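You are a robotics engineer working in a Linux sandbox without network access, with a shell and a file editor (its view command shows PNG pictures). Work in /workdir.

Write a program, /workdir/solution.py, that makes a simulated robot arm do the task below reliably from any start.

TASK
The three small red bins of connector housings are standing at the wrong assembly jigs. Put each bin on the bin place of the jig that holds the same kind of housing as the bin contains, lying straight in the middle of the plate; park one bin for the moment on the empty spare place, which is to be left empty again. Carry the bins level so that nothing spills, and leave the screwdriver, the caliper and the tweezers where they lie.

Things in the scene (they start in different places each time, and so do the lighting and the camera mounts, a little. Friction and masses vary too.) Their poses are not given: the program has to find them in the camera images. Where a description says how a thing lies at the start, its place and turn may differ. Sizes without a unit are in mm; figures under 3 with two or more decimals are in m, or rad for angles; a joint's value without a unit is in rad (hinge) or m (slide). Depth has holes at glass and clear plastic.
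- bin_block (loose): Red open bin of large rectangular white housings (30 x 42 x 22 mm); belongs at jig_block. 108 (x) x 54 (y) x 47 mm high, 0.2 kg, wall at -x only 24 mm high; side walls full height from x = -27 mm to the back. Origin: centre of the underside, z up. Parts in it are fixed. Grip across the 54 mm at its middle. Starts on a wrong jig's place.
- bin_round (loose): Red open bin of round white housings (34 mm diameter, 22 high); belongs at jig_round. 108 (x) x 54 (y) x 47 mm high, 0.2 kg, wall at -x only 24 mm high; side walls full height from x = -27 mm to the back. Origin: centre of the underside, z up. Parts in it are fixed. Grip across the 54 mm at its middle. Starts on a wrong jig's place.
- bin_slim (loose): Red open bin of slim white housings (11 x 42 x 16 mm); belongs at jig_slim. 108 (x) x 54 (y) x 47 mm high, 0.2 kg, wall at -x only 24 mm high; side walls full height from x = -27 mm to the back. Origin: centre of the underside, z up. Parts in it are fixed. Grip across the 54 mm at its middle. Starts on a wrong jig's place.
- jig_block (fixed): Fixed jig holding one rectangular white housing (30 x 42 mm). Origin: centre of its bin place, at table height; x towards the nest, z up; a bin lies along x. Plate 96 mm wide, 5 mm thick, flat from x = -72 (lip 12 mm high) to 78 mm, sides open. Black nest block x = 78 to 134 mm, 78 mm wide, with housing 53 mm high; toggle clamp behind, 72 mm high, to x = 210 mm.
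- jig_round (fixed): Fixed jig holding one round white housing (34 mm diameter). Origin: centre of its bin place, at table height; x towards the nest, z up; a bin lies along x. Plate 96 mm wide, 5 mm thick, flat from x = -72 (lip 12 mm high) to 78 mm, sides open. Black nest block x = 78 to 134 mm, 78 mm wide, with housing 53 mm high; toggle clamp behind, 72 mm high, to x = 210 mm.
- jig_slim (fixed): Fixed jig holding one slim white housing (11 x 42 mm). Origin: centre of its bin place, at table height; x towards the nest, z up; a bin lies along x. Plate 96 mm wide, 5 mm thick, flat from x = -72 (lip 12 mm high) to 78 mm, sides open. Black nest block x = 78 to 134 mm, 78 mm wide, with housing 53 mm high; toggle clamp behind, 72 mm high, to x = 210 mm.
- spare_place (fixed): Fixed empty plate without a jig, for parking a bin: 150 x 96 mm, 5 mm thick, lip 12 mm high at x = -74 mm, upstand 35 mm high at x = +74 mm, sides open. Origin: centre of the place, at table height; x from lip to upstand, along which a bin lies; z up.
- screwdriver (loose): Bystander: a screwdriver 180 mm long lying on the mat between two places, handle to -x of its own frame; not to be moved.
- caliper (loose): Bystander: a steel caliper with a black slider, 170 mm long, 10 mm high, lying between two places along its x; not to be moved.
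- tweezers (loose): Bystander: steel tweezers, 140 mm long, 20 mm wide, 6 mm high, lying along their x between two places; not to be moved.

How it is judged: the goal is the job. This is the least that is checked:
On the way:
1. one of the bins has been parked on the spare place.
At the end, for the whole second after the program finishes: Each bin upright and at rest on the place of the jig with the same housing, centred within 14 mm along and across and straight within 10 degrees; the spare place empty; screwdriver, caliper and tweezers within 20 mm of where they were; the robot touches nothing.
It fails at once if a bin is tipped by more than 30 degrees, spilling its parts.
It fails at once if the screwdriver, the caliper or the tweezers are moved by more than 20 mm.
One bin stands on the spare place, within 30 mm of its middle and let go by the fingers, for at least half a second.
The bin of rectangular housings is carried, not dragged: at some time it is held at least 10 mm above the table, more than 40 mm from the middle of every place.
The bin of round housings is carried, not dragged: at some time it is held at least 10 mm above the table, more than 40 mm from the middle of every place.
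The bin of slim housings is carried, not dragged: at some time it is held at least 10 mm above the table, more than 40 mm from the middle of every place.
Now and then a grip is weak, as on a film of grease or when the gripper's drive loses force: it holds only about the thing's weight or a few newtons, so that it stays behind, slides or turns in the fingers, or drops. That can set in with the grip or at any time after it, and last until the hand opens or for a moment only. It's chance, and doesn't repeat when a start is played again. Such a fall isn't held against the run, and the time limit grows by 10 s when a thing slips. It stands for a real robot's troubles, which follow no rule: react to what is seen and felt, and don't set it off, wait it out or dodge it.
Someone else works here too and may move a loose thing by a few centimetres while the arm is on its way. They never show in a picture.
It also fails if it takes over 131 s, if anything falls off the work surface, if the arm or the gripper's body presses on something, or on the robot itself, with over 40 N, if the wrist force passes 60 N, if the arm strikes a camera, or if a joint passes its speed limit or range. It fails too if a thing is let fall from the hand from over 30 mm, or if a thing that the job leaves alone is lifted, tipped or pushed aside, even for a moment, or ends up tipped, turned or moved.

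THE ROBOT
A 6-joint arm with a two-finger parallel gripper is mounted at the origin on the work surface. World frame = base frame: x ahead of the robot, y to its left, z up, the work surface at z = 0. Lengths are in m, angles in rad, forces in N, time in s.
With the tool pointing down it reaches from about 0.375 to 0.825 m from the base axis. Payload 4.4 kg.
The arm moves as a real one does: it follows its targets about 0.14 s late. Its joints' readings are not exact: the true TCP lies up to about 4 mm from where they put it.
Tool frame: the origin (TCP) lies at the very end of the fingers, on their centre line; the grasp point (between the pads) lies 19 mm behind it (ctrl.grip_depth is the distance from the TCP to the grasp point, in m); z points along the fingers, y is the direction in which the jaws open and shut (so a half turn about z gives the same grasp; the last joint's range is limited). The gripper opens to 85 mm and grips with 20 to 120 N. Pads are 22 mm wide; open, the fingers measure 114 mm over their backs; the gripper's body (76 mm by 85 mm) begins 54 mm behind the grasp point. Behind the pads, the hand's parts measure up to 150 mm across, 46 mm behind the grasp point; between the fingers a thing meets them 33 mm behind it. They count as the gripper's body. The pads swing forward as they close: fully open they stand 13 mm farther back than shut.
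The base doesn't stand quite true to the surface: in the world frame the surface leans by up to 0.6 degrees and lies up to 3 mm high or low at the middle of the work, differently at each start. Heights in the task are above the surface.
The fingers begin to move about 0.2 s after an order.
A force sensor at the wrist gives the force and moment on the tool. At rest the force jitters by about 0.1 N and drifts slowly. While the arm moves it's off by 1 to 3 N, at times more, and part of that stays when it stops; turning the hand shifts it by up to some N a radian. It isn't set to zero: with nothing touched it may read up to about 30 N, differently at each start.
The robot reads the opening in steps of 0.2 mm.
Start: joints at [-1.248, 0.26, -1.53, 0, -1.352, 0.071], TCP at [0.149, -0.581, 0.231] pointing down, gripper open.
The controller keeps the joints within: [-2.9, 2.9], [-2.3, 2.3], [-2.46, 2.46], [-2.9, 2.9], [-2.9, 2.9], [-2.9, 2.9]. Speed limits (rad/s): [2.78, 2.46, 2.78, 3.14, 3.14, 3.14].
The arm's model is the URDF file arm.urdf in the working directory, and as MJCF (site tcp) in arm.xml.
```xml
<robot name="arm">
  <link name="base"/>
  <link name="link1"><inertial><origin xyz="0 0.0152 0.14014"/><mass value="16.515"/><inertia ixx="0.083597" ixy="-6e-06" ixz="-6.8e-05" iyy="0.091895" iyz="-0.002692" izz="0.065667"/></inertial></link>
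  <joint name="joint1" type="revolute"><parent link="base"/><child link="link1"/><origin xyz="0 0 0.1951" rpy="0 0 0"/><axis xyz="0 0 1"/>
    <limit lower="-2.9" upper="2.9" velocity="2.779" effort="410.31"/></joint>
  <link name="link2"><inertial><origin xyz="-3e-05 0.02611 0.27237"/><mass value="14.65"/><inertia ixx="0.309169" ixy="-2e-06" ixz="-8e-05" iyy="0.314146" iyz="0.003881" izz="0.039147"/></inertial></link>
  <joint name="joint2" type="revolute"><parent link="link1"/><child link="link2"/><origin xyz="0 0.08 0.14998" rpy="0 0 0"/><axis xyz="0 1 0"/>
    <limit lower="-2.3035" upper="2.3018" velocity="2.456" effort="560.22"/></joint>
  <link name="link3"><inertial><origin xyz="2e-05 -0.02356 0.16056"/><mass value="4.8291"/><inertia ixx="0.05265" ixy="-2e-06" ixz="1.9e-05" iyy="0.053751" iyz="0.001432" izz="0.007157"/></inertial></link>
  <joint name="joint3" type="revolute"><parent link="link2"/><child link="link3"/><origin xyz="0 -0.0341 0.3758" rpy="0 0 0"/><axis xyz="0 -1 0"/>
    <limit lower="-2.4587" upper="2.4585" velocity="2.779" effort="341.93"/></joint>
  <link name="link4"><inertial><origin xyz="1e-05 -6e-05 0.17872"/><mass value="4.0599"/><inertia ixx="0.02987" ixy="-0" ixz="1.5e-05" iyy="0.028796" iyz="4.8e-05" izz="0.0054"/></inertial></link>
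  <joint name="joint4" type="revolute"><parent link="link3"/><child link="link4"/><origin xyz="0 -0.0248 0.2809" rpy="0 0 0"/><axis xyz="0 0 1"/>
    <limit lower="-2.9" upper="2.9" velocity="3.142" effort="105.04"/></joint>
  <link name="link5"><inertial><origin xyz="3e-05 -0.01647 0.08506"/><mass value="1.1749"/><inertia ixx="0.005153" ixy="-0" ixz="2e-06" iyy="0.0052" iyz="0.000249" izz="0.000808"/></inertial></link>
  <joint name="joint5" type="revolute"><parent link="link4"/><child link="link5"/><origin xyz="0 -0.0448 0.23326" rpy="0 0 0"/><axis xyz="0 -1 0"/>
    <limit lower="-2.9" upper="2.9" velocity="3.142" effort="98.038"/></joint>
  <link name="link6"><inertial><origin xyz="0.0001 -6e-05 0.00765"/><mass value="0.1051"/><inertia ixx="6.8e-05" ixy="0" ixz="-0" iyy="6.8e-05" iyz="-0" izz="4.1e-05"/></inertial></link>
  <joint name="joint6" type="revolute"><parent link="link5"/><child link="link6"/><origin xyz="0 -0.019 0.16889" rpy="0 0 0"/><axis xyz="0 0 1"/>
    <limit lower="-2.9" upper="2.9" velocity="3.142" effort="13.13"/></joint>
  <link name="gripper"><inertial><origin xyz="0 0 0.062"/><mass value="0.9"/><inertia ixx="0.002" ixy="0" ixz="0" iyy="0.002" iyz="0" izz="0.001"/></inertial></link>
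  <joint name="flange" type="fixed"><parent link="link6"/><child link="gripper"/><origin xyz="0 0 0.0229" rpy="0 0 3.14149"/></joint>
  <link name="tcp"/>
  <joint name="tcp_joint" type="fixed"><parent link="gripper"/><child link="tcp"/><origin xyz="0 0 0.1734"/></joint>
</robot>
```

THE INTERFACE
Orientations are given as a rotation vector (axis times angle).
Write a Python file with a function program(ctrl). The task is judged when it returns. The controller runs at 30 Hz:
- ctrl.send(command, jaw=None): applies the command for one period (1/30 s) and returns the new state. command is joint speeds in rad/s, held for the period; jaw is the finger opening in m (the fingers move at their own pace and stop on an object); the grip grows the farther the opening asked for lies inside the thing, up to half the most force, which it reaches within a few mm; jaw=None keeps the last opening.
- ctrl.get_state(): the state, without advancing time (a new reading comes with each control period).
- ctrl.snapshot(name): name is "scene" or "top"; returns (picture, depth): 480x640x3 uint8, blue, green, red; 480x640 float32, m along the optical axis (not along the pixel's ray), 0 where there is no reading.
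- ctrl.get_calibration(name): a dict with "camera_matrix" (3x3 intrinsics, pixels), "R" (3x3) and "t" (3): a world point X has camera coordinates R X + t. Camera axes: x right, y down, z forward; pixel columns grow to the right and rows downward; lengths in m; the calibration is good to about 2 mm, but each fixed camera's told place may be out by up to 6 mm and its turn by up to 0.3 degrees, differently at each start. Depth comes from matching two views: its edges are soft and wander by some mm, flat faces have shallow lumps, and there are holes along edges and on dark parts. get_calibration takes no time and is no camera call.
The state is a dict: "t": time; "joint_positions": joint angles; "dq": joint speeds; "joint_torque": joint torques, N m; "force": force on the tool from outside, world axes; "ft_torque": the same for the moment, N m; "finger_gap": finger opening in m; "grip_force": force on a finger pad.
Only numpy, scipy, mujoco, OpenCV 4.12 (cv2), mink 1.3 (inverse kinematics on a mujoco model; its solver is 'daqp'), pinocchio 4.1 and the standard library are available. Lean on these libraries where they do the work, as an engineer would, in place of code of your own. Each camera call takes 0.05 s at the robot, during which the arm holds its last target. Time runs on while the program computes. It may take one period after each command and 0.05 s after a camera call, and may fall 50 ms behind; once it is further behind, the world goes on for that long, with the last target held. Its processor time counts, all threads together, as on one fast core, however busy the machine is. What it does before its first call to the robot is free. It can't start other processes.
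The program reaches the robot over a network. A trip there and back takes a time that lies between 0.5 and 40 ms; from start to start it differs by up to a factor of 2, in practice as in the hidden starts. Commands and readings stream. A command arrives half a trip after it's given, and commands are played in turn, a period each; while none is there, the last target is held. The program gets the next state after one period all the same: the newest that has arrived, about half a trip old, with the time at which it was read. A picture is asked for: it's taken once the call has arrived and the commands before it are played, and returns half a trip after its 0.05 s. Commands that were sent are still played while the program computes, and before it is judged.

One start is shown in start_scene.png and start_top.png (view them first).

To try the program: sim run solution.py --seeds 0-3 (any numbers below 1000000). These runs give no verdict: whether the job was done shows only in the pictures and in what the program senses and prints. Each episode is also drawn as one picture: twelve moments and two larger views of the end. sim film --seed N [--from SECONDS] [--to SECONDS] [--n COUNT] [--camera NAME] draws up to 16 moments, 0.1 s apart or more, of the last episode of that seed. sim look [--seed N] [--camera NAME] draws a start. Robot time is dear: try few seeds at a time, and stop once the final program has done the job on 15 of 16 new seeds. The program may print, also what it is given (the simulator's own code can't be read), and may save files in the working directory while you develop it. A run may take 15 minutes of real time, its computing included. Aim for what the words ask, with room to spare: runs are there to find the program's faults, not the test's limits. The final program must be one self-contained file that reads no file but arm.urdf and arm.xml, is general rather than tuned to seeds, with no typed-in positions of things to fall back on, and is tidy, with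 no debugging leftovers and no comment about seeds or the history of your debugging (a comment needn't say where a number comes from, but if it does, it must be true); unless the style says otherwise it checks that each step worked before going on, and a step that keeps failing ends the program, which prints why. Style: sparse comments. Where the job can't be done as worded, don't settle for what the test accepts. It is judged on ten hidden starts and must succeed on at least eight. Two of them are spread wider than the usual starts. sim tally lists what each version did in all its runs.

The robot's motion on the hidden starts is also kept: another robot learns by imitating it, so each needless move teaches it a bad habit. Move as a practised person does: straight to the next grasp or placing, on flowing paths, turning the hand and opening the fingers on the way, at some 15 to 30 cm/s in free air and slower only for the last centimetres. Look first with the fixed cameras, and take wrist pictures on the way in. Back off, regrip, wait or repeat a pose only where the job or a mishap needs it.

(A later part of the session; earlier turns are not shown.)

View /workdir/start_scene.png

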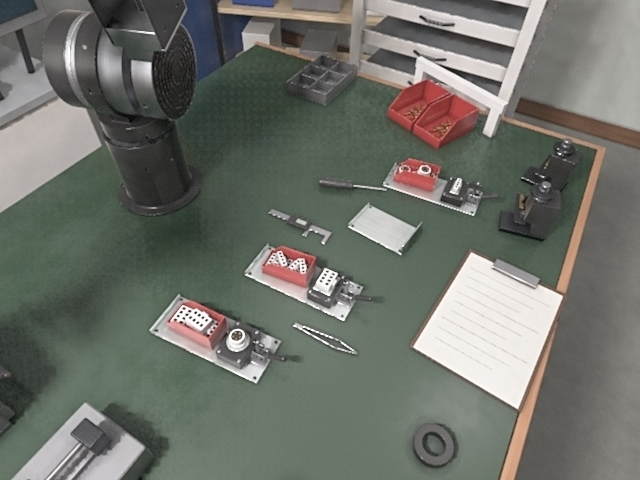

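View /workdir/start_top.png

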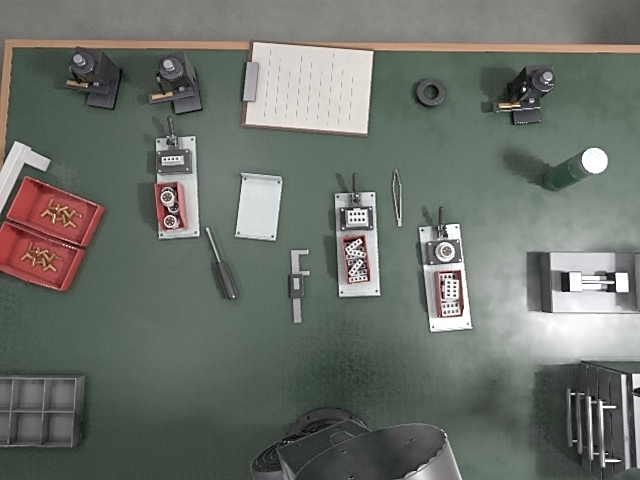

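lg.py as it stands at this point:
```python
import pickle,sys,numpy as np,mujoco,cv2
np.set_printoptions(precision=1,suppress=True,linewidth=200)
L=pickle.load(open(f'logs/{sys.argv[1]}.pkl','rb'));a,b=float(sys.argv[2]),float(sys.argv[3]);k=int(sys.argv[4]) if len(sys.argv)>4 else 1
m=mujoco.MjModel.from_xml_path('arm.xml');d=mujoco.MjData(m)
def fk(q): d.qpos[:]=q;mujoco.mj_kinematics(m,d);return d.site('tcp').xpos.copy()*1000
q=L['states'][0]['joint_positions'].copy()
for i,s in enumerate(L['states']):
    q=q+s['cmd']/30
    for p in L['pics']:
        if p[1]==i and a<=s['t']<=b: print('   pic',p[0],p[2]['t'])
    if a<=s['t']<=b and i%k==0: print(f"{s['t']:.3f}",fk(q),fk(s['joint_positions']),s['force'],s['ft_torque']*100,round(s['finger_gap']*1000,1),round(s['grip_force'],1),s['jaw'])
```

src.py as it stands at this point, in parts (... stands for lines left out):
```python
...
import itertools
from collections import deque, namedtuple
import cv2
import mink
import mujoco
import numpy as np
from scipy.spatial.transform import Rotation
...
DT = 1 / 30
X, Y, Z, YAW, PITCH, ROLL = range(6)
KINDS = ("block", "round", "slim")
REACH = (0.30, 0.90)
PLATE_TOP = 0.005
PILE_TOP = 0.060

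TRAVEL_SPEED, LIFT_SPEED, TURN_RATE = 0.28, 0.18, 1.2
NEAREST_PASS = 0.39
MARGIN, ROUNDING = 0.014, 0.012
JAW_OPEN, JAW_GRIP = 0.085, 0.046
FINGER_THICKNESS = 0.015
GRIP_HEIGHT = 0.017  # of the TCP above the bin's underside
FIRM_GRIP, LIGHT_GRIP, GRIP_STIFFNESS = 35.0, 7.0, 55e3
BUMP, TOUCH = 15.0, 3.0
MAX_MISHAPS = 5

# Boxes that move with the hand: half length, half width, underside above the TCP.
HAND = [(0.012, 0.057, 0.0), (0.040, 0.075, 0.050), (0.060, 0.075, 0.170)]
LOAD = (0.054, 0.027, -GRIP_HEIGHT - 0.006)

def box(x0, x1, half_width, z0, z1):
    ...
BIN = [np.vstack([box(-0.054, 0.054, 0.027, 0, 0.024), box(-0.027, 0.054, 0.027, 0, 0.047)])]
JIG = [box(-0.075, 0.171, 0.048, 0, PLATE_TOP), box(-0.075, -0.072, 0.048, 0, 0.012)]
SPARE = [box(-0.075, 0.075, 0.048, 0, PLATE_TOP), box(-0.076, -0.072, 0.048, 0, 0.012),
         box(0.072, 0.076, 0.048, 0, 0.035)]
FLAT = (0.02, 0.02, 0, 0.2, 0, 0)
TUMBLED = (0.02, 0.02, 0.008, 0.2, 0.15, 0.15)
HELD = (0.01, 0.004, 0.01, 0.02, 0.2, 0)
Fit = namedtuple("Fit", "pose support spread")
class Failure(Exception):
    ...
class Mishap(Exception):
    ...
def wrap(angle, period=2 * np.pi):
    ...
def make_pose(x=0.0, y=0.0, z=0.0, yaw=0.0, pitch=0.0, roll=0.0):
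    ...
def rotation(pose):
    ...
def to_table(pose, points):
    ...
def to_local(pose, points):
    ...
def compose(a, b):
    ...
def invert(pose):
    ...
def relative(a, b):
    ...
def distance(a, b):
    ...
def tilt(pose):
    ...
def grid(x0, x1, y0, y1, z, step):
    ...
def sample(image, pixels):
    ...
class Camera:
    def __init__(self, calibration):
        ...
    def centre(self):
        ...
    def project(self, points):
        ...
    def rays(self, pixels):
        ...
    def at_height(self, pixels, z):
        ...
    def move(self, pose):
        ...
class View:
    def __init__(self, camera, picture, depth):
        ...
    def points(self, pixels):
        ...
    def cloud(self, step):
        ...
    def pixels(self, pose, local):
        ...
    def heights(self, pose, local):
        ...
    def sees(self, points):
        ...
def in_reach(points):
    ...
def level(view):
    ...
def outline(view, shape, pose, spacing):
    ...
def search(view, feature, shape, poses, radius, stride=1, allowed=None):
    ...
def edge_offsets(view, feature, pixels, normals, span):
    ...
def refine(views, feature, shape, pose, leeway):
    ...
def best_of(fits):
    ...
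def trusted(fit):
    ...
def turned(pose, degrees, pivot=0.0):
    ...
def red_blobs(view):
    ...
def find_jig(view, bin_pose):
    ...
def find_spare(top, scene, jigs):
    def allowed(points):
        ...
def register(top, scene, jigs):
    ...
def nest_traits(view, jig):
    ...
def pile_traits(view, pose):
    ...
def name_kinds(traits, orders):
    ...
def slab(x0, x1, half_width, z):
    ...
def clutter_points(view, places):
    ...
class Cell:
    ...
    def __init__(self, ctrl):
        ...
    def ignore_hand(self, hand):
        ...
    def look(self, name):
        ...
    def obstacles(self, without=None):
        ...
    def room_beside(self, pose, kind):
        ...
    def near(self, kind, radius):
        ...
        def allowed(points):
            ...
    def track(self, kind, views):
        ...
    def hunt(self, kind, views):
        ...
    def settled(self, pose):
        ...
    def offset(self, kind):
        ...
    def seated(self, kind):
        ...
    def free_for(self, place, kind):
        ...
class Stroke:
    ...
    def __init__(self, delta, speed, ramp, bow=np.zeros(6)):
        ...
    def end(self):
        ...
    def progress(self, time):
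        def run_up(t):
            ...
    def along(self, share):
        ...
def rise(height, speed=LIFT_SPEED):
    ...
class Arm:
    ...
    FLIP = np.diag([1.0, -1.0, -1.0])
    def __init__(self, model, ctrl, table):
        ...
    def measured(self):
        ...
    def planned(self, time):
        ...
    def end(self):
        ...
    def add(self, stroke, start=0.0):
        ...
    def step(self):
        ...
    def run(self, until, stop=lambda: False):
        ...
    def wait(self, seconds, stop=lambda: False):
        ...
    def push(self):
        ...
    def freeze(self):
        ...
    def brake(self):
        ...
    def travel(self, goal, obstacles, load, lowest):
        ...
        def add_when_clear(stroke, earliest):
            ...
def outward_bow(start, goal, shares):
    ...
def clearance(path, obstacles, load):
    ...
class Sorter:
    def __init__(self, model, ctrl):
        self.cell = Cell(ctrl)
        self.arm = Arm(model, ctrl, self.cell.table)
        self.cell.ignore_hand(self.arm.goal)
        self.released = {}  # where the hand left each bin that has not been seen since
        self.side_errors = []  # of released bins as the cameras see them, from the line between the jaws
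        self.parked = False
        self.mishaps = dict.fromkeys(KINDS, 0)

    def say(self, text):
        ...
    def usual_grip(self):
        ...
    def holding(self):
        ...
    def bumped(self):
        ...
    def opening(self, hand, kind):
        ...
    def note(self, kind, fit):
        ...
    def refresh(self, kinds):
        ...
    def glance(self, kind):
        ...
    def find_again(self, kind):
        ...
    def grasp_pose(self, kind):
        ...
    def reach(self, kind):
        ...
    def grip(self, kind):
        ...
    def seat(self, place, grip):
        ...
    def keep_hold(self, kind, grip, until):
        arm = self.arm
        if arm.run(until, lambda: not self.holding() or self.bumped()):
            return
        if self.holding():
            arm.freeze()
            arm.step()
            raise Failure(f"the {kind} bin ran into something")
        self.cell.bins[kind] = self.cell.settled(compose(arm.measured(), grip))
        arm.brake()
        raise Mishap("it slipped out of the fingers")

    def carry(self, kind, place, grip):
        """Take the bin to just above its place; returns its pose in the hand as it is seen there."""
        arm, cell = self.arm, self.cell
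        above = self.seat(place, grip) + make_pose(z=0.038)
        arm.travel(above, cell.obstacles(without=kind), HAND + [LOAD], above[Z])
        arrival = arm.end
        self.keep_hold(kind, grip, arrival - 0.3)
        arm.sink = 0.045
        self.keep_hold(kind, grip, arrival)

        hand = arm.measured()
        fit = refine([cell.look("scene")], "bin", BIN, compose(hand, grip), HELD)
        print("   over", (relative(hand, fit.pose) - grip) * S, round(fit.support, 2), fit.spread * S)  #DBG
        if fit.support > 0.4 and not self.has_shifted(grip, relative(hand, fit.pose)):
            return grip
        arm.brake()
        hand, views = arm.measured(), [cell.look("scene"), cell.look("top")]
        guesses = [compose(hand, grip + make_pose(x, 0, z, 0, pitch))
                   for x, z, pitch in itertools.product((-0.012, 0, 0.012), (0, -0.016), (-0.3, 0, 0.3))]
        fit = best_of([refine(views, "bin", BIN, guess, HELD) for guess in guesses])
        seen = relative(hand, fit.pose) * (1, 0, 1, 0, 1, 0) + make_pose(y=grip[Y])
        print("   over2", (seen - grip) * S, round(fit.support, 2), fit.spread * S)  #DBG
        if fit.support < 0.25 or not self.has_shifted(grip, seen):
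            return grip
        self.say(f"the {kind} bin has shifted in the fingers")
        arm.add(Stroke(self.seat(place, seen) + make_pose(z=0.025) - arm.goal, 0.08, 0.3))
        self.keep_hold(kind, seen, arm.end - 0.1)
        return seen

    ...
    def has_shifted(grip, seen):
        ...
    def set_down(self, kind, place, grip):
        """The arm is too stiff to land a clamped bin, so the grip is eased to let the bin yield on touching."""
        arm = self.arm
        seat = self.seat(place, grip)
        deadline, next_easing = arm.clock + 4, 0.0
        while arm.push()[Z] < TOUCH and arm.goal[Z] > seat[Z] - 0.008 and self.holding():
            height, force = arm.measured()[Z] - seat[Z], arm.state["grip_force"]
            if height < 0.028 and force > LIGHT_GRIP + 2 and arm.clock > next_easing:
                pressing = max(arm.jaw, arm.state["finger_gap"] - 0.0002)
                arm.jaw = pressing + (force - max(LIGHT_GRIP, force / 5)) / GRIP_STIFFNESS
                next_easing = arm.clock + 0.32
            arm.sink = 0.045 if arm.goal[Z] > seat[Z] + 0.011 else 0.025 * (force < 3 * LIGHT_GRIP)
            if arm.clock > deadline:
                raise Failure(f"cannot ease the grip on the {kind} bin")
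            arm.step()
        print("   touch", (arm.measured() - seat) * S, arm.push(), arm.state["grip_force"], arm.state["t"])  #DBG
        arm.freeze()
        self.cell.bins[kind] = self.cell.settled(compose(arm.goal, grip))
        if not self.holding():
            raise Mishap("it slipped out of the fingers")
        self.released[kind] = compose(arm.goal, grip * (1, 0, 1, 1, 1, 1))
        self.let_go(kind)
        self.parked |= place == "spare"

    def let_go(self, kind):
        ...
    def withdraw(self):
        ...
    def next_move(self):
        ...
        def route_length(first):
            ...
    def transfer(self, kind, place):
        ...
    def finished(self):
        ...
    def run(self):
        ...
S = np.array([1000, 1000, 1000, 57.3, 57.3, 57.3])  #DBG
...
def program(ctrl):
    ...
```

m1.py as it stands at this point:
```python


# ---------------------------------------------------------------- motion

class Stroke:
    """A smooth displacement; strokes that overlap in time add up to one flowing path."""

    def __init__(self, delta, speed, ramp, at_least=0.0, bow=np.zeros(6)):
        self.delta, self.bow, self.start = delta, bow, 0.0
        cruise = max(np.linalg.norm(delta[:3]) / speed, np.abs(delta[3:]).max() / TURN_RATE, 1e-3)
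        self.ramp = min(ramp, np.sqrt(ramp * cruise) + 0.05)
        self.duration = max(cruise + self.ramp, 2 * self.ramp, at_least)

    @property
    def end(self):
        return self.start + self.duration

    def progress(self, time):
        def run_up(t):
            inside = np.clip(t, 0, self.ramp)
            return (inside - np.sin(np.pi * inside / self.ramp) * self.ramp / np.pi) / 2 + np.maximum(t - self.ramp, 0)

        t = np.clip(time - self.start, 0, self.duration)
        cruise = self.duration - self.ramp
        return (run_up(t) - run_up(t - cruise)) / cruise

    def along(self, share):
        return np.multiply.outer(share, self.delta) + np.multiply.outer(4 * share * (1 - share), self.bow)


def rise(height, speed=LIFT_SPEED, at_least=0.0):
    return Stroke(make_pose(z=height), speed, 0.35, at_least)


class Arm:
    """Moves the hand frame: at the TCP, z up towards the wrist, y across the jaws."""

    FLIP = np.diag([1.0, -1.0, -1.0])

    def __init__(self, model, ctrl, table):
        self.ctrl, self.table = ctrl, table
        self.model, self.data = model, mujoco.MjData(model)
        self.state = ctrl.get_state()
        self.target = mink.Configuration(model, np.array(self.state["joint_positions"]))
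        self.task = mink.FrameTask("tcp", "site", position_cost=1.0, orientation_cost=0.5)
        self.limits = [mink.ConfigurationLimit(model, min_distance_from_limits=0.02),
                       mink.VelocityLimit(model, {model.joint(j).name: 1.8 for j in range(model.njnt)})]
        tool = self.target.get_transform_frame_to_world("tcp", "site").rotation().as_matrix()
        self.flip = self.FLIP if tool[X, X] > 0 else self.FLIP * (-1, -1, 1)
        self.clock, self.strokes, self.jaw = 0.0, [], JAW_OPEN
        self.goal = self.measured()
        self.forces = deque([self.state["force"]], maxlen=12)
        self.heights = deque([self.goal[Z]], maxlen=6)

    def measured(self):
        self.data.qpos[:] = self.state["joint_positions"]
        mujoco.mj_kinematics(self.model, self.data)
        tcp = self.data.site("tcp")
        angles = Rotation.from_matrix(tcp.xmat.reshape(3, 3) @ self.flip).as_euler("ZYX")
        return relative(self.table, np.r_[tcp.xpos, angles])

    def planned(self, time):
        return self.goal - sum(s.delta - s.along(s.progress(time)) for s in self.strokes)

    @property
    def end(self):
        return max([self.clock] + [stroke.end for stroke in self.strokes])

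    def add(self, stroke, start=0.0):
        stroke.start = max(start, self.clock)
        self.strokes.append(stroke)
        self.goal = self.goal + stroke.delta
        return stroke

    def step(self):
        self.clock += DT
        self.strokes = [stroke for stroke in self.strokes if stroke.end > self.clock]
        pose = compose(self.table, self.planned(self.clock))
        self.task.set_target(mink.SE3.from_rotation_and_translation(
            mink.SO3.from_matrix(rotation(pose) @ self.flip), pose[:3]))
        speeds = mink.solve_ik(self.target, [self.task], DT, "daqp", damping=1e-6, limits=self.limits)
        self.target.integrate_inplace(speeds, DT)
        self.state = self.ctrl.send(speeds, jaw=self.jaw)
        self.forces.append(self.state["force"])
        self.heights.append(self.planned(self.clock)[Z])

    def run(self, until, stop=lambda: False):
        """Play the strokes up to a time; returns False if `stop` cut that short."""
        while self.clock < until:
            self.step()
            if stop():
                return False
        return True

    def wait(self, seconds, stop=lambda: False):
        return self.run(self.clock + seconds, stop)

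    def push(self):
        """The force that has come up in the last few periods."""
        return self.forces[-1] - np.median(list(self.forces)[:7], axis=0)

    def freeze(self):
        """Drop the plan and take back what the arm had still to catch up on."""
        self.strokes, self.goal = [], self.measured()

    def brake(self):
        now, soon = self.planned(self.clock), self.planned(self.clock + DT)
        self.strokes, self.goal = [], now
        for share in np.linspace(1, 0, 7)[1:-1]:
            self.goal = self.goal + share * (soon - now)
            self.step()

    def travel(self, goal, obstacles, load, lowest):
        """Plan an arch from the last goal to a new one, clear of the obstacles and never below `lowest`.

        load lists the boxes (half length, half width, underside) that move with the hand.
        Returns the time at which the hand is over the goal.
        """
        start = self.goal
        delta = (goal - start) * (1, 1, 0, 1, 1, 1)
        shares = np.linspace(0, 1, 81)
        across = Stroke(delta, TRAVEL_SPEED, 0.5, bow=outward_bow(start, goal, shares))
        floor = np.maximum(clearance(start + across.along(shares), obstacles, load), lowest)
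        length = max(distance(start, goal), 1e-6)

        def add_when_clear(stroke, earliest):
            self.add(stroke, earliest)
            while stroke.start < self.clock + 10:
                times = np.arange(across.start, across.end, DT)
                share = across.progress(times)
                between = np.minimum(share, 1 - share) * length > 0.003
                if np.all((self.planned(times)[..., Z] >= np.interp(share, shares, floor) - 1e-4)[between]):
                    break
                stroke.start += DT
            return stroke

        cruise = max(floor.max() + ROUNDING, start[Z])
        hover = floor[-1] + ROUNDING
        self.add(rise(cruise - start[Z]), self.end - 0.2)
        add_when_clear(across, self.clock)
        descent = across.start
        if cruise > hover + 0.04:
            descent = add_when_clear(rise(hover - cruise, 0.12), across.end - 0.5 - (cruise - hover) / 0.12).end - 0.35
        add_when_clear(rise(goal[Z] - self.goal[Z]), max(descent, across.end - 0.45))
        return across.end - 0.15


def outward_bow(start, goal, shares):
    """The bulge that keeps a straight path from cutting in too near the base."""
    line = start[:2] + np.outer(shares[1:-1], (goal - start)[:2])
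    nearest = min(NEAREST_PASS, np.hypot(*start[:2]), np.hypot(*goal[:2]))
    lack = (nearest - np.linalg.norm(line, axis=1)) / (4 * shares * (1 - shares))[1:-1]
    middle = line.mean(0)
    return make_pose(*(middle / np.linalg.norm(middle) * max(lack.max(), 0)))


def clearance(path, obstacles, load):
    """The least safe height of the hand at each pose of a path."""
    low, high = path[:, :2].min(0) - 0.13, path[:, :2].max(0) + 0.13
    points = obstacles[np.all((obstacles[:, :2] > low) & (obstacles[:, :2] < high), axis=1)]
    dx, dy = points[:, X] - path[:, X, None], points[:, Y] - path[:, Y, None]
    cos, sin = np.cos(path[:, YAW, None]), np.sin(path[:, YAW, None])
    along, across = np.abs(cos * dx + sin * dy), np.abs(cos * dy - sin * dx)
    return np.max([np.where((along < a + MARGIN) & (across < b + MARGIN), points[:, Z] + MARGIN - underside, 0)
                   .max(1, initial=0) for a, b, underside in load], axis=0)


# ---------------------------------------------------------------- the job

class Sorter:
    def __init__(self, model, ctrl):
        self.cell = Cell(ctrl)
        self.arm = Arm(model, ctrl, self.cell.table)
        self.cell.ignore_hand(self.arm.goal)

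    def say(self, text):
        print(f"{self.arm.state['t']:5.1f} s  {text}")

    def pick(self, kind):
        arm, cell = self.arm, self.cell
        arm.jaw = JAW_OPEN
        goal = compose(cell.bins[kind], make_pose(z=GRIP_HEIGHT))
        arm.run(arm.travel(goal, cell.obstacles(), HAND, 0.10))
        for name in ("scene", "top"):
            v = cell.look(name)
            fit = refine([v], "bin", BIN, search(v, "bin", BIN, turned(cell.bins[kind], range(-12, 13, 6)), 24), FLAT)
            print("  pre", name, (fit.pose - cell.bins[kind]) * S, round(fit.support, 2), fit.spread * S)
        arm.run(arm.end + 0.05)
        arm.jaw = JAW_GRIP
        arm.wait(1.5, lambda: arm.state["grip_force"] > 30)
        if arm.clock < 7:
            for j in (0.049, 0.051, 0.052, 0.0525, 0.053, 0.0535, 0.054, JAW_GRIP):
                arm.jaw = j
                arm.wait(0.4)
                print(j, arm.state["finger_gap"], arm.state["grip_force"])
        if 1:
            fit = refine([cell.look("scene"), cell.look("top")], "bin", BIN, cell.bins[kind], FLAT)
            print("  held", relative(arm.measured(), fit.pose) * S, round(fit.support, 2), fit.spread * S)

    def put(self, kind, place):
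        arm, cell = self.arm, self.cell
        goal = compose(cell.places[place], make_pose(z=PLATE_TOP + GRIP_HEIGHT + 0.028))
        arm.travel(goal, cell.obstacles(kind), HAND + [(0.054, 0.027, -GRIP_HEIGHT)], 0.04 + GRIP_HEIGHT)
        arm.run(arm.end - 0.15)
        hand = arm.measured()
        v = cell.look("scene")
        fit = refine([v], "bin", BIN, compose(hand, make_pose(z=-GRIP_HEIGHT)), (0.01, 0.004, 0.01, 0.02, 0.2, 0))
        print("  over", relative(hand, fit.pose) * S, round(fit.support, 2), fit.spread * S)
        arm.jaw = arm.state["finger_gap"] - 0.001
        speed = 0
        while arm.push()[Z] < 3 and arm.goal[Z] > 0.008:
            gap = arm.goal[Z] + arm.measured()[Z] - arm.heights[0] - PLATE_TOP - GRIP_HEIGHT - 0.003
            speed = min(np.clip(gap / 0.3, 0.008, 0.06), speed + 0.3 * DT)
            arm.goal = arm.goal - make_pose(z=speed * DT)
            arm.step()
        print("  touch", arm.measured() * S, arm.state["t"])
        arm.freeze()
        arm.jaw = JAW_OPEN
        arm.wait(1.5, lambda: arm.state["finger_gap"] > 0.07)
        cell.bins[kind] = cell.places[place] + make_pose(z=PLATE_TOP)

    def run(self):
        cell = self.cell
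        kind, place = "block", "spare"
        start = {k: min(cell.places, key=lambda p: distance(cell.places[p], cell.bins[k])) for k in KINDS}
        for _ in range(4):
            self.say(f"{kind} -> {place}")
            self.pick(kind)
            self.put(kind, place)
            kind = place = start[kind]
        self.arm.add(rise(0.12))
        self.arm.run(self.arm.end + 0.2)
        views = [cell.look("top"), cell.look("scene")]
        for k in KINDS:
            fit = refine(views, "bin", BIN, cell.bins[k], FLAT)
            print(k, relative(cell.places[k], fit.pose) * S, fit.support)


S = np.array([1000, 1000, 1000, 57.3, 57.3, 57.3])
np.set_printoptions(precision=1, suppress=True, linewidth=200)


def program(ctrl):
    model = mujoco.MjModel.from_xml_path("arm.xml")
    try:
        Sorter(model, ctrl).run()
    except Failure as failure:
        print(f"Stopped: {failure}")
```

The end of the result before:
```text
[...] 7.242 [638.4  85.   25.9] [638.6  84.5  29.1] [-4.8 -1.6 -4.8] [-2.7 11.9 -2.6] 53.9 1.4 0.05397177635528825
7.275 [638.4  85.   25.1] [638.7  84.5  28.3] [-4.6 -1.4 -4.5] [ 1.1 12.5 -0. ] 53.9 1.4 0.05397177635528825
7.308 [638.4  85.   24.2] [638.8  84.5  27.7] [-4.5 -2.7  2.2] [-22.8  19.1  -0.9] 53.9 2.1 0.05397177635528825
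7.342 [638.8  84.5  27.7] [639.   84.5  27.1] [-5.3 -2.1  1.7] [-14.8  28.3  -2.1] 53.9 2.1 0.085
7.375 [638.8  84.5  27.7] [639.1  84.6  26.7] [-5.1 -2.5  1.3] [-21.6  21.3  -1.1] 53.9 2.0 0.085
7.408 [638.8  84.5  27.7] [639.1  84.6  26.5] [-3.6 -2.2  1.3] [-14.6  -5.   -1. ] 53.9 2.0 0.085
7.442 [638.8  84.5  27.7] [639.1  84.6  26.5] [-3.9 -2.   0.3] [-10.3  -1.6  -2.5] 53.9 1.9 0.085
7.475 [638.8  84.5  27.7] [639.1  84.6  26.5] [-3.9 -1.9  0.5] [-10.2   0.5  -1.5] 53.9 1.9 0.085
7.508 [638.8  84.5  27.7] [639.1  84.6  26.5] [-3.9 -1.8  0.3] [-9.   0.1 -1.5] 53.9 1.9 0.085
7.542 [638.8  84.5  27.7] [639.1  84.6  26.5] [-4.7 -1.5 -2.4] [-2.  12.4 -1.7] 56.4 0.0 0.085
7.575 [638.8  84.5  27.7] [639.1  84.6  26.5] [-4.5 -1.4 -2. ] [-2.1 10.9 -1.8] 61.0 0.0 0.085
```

```bash
cd /workdir; python3 lg.py 5 11.7 12.1; python3 - <<'E'
s=open('src.py').read()
s=s.replace('JAW_OPEN, JAW_GRIP = 0.085, 0.046','JAW_OPEN, JAW_GRIP, JAW_EASED = 0.085, 0.046, 0.0538')
s=s.replace('BUMP, TOUCH = 15.0, 3.0','BUMP, TOUCH = 15.0, 1.5')
s=s.replace('''                pressing = max(arm.jaw, arm.state["finger_gap"] - 0.0002)
                arm.jaw = pressing + (force - max(LIGHT_GRIP, force / 5)) / GRIP_STIFFNESS
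''','''                arm.jaw = JAW_EASED if arm.jaw < JAW_EASED else arm.jaw + (force - LIGHT_GRIP) / GRIP_STIFFNESS
''')
s=s.replace('''        while arm.push()[Z] < TOUCH and arm.goal[Z] > seat[Z] - 0.008 and self.holding():
            height, force = arm.measured()[Z] - seat[Z], arm.state["grip_force"]
''','''        while arm.goal[Z] > seat[Z] - 0.010 and self.holding():
            height, force = arm.measured()[Z] - seat[Z], arm.state["grip_force"]
            if arm.push()[Z] > (TOUCH if height < 0.010 else 3 * TOUCH):
                break
''')
s=s.replace('''        if arm.run(until, lambda: not self.holding() or self.bumped()):
            return
''','''
        def trouble():
            self.faltered |= arm.state["grip_force"] < FIRM_GRIP
            return not self.holding() or (self.bumped() and arm.goal[Z] > 0 and arm.measured()[Z] > self.lift_off)

        if arm.run(until, trouble):
            return
'''.replace(' and arm.goal[Z] > 0',''))
s=s.replace('''        above = self.seat(place, grip) + make_pose(z=0.038)
''','''        self.faltered, self.lift_off = False, arm.goal[Z] + 0.02
        above = self.seat(place, grip) + make_pose(z=0.038)
''')
s=s.replace('if fit.support > 0.4 and not self.has_shifted','if fit.support > 0.4 and not self.faltered and not self.has_shifted')
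s=s.replace('''        self.parked = False
''','''        self.parked = False
        self.faltered, self.lift_off = False, 0.0
''')
open('src.py','w').write(s)
E
cat src.py rec.py > dev.py; sim run dev.py --seeds 5-10
```

```text
11.725 [571.8 177.3 122.4] [575.6 222.2 132.2] [-4.8 -1.  -4.8] [-4.1 14.4  0.1] 53.3 62.7 0.046
11.758 [571.9 168.  122.4] [575.  212.4 132.3] [-4.7 -0.7 -5.5] [-2.7 14.9 -1.7] 53.3 62.8 0.046
11.792 [571.9 158.7 122.4] [574.2 202.7 132. ] [-4.4 -1.9 -4.6] [-3.6 14.8 -0.1] 53.3 62.8 0.046
11.825 [571.9 149.3 122.4] [573.5 192.9 131.6] [-5.  -0.2 -5.4] [13.8 19.1 -0.8] 53.1 67.0 0.046
11.858 [572.  140.  122.5] [573.  183.3 131.1] [-5.8 -2.5 -4.8] [-5.9 18.5 -1.1] 53.1 67.0 0.046
11.892 [572.  130.7 122.5] [572.9 174.  130.6] [-5.9 -2.  -3.9] [-4.3 11.1 -0.6] 53.6 32.6 0.046
11.925 [572.  121.3 122.5] [572.9 164.6 130.2] [-5.5 -2.1 -3.2] [-4.5 10.6 -0.7] 53.8 22.1 0.046
11.958 [572.1 112.  122.5] [572.8 155.2 129.9] [-3.6 -2.8 -5.2] [-14.5  -7.2  -1.1] 53.0 70.7 0.046
11.992 [572.1 102.7 122.5] [572.8 145.9 129.7] [-4.4 -1.9 -4.7] [-3.3 14.3 -0.5] 53.0 70.7 0.046
12.025 [572.2  93.3 122.5] [572.8 136.5 129.5] [-5.  -2.  -4.7] [-2.2 14.1 -0.5] 53.0 70.7 0.046
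12.058 [572.2  84.  122.5] [572.9 127.2 129.5] [-5.6 -1.7 -5.3] [-2.9 15.7 -1.3] 53.0 70.7 0.046
12.092 [572.2  74.7 122.5] [573.  117.9 129.5] [-4.7 -1.8 -4.7] [-4.5 14.1 -1.2] 53.0 70.7 0.046
seed 5: ran (32.46 s, 0.51 s of it while the program computed)
  peaks (forces smoothed over 0.04 s; joint_speed as a share of its limit): {'wrist_N': 20.7, 'joint_speed': 0.3}
  printed:
      0.4 s  slim bin to the spare place
       shift [-0.2  0.8 -0.   0.4  0.   0. ]
       over [-1.3  1.  -4.4  0.2  2.8 -0. ] 0.79 [1.5 2.9 4.1 1.  2.1 0. ]
       touch [ 1.   0.2 -0.2 -0.  -0.1  0. ] [0.  0.1 6.5] 7.593249874189496 7.0583
      7.3 s  block bin to the block place
       shift [-0.4 -1.4 -0.  -2.1  0.   0. ]
       over [ 2.2  1.8  1.5  0.  -2.6  0. ] 0.55 [2.6 2.5 5.9 1.  3.7 0. ]
       touch [ 0.8 -0.7 -0.1  0.  -0.1 -0.1] [ 1.1  3.  23.3] 10.945752114057541 14.3917
     14.7 s  round bin to the round place
       shift [-0.3 -1.9 -0.   1.3  0.   0. ]
       over [-1.   0.3 -1.9 -0.2 -0.5  0. ] 0.78 [2.2 3.4 3.7 1.1 2.1 0. ]
       touch [ 1.   0.5 -1.2 -0.  -0.1  0.1] [0.4 0.8 3.5] 10.32671713270247 22.6917
     23.0 s  slim bin to the slim place
       shift [ 0.3 -0.7 -0.  -0.2  0.   0. ]
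       over [-0.2 -0.2 -3.8  0.1  1.2  0. ] 0.64 [1.6 3.7 3.1 1.1 2.2 0. ]
       touch [ 0.7  0.7  0.   0.  -0.1  0.1] [-2.  -3.  19.9] 8.960060589015484 29.6667
     30.9 s  block bin seated: +0.3 mm along, +2.0 mm across, +0.6 degrees
     30.9 s  round bin seated: +0.7 mm along, +0.1 mm across, -0.6 degrees
     30.9 s  slim bin seated: +1.2 mm along, +0.3 mm across, -0.2 degrees
       side [-2.6  0.3 -1.7 -2.1]
    log 8
seed 6: ran (29.8 s, 0.54 s of it while the program computed)
  peaks (forces smoothed over 0.04 s; joint_speed as a share of its limit): {'wrist_N': 24.12, 'joint_speed': 0.22}
  printed:
      0.4 s  round bin to the spare place
       shift [-3.1  0.3  0.  -0.2  0.   0. ]
       over [-1.4 -0.4 -6.5  0.   1.5  0. ] 0.76 [1.5 3.4 3.5 1.1 1.9 0. ]
       touch [ 0.9  0.6  0.   0.  -0.1  0. ] [-1.  -2.9 20. ] 9.274134412407875 7.775
      8.0 s  slim bin to the slim place
       shift [-1.5  0.3  0.  -0.6  0.   0. ]
       over [ 3.   2.3 -2.4  0.3 -4.2  0. ] 0.45 [2.3 2.3 5.6 1.  3.4 0. ]
       touch [ 0.8 -0.6 -0.9 -0.  -0.1 -0.1] [ 0.9  2.2 17.7] 7.867434611544013 14.2583
     14.5 s  block bin to the block place
       shift [ 0.5 -0.4 -0.   0.7  0.   0. ]
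       over [-0.6 -0.2 -4.  -0.   0.5 -0. ] 0.79 [1.6 2.7 4.2 1.  2.  0. ]
       touch [ 0.9  0.3 -0.5 -0.  -0.1  0.1] [-0.   1.2  6.5] 7.653774657519534 20.65
     20.9 s  round bin to the round place
       shift [ 0.6  0.2 -0.   0.8  0.   0. ]
       over [ 0.2  0.1 -4.5 -0.1  0.9  0. ] 0.75 [1.4 3.2 4.  1.1 2.  0. ]
       touch [ 1.   0.4 -0.9 -0.1 -0.1  0.1] [-1.5  0.6 16. ] 7.58212520275265 26.975
     28.2 s  block bin seated: +1.5 mm along, -0.3 mm across, -0.1 degrees
     28.2 s  round bin seated: +3.3 mm along, -0.9 mm across, -1.5 degrees
     28.2 s  slim bin seated: +4.1 mm along, +2.0 mm across, -0.1 degrees
       side [-2.3  0.5 -1.4 -2.7]
    log 7
seed 7: ran (34.45 s, 0.42 s of it while the program computed)
  peaks (forces smoothed over 0.04 s; joint_speed as a share of its limit): {'wrist_N': 22.38, 'joint_speed': 0.24}
  printed:
      0.3 s  slim bin to the spare place
       shift [-0.1  0.1 -0.   0.5  0.   0. ]
       over [ 0.8  2.1 -4.4 -0.3 -1.3 -0. ] 0.42 [3.8 1.6 7.  0.9 5.6 0. ]
       touch [ 0.5 -0.9  0.6  0.  -0.1 -0.1] [0.8 0.6 2.4] 7.257312010042369 7.1417
      7.4 s  block bin to the block place
       shift [-0.3 -0.8  0.  -0.4  0.   0. ]
       over [-0.6 -1.3 -1.9  0.1 -1.   0. ] 0.54 [2.6 3.  5.2 1.  3.3 0. ]
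       touch [ 1.1 -0.3 -0.3 -0.  -0.1 -0. ] [-1.   2.1  9.6] 7.50700855627656 15.025
     15.3 s  round bin to the round place
       shift [-0.9  0.8 -0.   0.8  0.   0. ]
       over [ 0.7 -1.2  0.6 -0.  -0.2  0. ] 0.81 [1.6 3.3 3.4 1.1 1.8 0. ]
       touch [ 1.1  0.4 -1.  -0.  -0.1  0. ] [-0.1 -1.9 19. ] 7.637706814566627 22.275
     22.5 s  slim bin to the slim place
       shift [-0.7 -0.1  0.   0.2  0.   0. ]
       over [ 0.9 -0.9 -4.   0.   3.8 -0. ] 0.79 [1.4 3.6 3.  1.1 1.9 0. ]
       over2 [ 1.1  0.  -4.8  0.   3.6  0. ] 0.7 [0.7 1.  1.3 0.9 1.6 0. ]
       touch [-0.4 -0.3  5.7  0.   0.1 -0.1] [-0.9 -0.2  2.6] 7.090302681572211 31.6917
     32.9 s  block bin seated: +0.0 mm along, -1.2 mm across, -0.4 degrees
     32.9 s  round bin seated: +1.5 mm along, +0.7 mm across, +0.6 degrees
     32.9 s  slim bin seated: +1.8 mm along, -0.9 mm across, -0.7 degrees
       side [2.5 1.4 2.6 2. ]
    log 9
seed 8: ran (33.09 s, 0.32 s of it while the program computed)
  peaks (forces smoothed over 0.04 s; joint_speed as a share of its limit): {'wrist_N': 25.18, 'joint_speed': 0.26}
  printed:
      0.3 s  slim bin to the spare place
       shift [-0.5  0.8  0.  -0.8  0.   0. ]
       over [-0.1 -0.2 -7.7 -0.2 -1.3 -0. ] 0.81 [2.  3.6 3.  1.1 1.7 0. ]
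       touch [ 0.9  0.9  0.8  0.  -0.1  0.1] [-2.6 -2.6 19.9] 11.270558517426252 7.8
      8.1 s  block bin to the block place
       shift [-0.8 -0.6 -0.   0.   0.   0. ]
       over [ 2.   0.6  2.1 -0.2 -0.8  0. ] 0.73 [2.6 2.6 4.8 1.  2.3 0. ]
       touch [ 1.2  0.1 -1.1  0.1 -0.1 -0. ] [ 0.1  1.8 17.7] 8.277362126391381 14.575
     14.8 s  round bin to the round place
       shift [-0.4  0.6  0.  -0.4  0.   0. ]
       over [ 0.8  0.7 -2.5 -0.2 -0.5 -0. ] 0.79 [2.  3.3 3.7 1.1 2.  0. ]
       touch [ 1.2  0.3 -0.2  0.  -0.1  0. ] [-0.2 -2.4 12.6] 8.41667890548706 21.95
     22.2 s  slim bin to the slim place
       shift [-0.6 -1.6 -0.  -0.5  0.   0. ]
       over [-1.9  3.4  0.2 -0.3  0.1 -0. ] 0.49 [4.5 1.4 7.2 0.9 6.7 0. ]
       touch [ 0.8 -0.8 -1.9  0.  -0.1 -0.1] [ 0.4  0.9 17. ] 7.90667918510735 30.3
     31.6 s  block bin seated: +0.4 mm along, +2.9 mm across, -0.7 degrees
     31.6 s  round bin seated: +2.6 mm along, +1.2 mm across, -0.5 degrees
     31.6 s  slim bin seated: -1.1 mm along, +3.3 mm across, -0.8 degrees
       side [-5.6 -2.5 -3.3  0.7]
    log 10
seed 9: ran (32.72 s, 0.35 s of it while the program computed)
  peaks (forces smoothed over 0.04 s; joint_speed as a share of its limit): {'wrist_N': 19.0, 'joint_speed': 0.22}
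  printed:
      0.3 s  round bin to the spare place
       shift [-0.5  1.3  0.  -0.8  0.   0. ]
       over [-0.3  3.3  0.9 -0.2  1.3 -0. ] 0.7 [2.1 2.9 4.6 1.  2.2 0. ]
       touch [ 1.   0.  -2.1  0.  -0.1 -0. ] [-2.2 -0.1 16.5] 7.363364282605289 6.825
      7.1 s  slim bin to the slim place
       shift [ 0.7 -2.5  0.   0.8  0.   0. ]
       over [-0.6  0.7 -4.5  0.1 -4.2  0. ] 0.48 [3.3 1.5 7.2 0.9 6.2 0. ]
       touch [ 1.3 -0.3  1.7  0.1 -0.1 -0.1] [-1.3  4.4 21.6] 9.593302309513092 15.375
     15.6 s  block bin to the block place
       shift [ 0.1 -1.7  0.  -0.6  0.   0. ]
       over [-1.1 -0.6 -1.3  0.1  0.9  0. ] 0.82 [1.6 3.6 3.1 1.1 1.8 0. ]
       touch [ 0.7  0.8 -0.8 -0.  -0.1  0.1] [-1.7 -1.5 19.3] 8.623244249247364 22.925
     23.2 s  round bin to the round place
       shift [ 0.3 -0.1 -0.  -0.6  0.   0. ]
       over [-1.5  0.4 -1.2  0.1 -0.2  0. ] 0.76 [2.  3.3 3.7 1.1 1.9 0. ]
       touch [ 0.9  0.3 -1.   0.  -0.2  0. ] [-0.5  0.7 18.5] 8.97135442122817 29.9083
     31.2 s  block bin seated: +2.1 mm along, +0.5 mm across, +1.7 degrees
     31.2 s  round bin seated: +1.1 mm along, -1.5 mm across, -1.4 degrees
     31.2 s  slim bin seated: -1.1 mm along, +0.8 mm across, -0.5 degrees
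       side [3.5 4.4 5.2 2.6]
    log 11
seed 10: ran (34.32 s, 0.37 s of it while the program computed)
  peaks (forces smoothed over 0.04 s; joint_speed as a share of its limit): {'wrist_N': 22.89, 'joint_speed': 0.32}
  printed:
      0.3 s  slim bin to the spare place
       shift [ 0.   0.7  0.  -0.2  0.   0. ]
       over [-3.1  4.6 -7.9  0.1  7.3 -0. ] 0.52 [1.4 1.2 5.5 0.8 3.1 0. ]
       over2 [-3.6  0.   1.8  0.   8.6  0. ] 0.32 [0.8 0.7 2.7 0.7 2.3 0. ]
      7.2 s  the slim bin has shifted in the fingers
       touch [ 1.1 -1.7  7.8 -0.  -0.  -0.1] [ 0.9 -0.3  1.5] 6.556925595230325 8.4917
      8.8 s  block bin to the block place
       shift [-0.2 -0.2  0.  -0.2  0.   0. ]
       over [-0.6 -1.4 -3.3 -0.2  0.7 -0. ] 0.76 [1.9 3.  4.3 1.  2.2 0. ]
       touch [ 1.1  0.3 -1.  -0.  -0.1  0.1] [-0.8 -0.4 16.6] 8.438284940784797 15.0667
     15.3 s  round bin to the round place
       shift [-1.  -1.2  0.   0.3  0.   0. ]
       over [-1.9  0.5 -4.9 -0.1  2.1 -0. ] 0.65 [2.5 2.6 5.2 1.  2.5 0. ]
       touch [ 1.3 -0.3  0.7 -0.  -0.2 -0.1] [-1.9  2.  18.4] 8.906303914261002 22.975
     23.2 s  slim bin to the slim place
       shift [-0.5  0.1  0.  -0.1  0.   0. ]
       over [ 0.8  0.3 -1.5 -0.  -0.1 -0. ] 0.81 [1.7 3.6 3.  1.1 1.8 0. ]
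       touch [ 0.5  0.5 -3.6  0.  -0.1  0.1] [-0.1  0.  12.8] 5.796845639124513 31.5583
     32.8 s  block bin seated: +2.3 mm along, -2.4 mm across, -0.1 degrees
     32.8 s  round bin seated: +2.1 mm along, -0.7 mm across, -0.8 degrees
     32.8 s  slim bin seated: +2.9 mm along, -0.8 mm across, -0.7 degrees
       side [4.2 1.7 2.9 1.5]
    log 12
seed 5 drawn, picture: /workdir/pics/film_25_5.png
seed 6 drawn, picture: /workdir/pics/film_25_6.png
seed 7 drawn, picture: /workdir/pics/film_25_7.png
seed 8 drawn, picture: /workdir/pics/film_25_8.png
seed 9 drawn, picture: /workdir/pics/film_25_9.png
seed 10 drawn, picture: /workdir/pics/film_25_10.png
6 run
```

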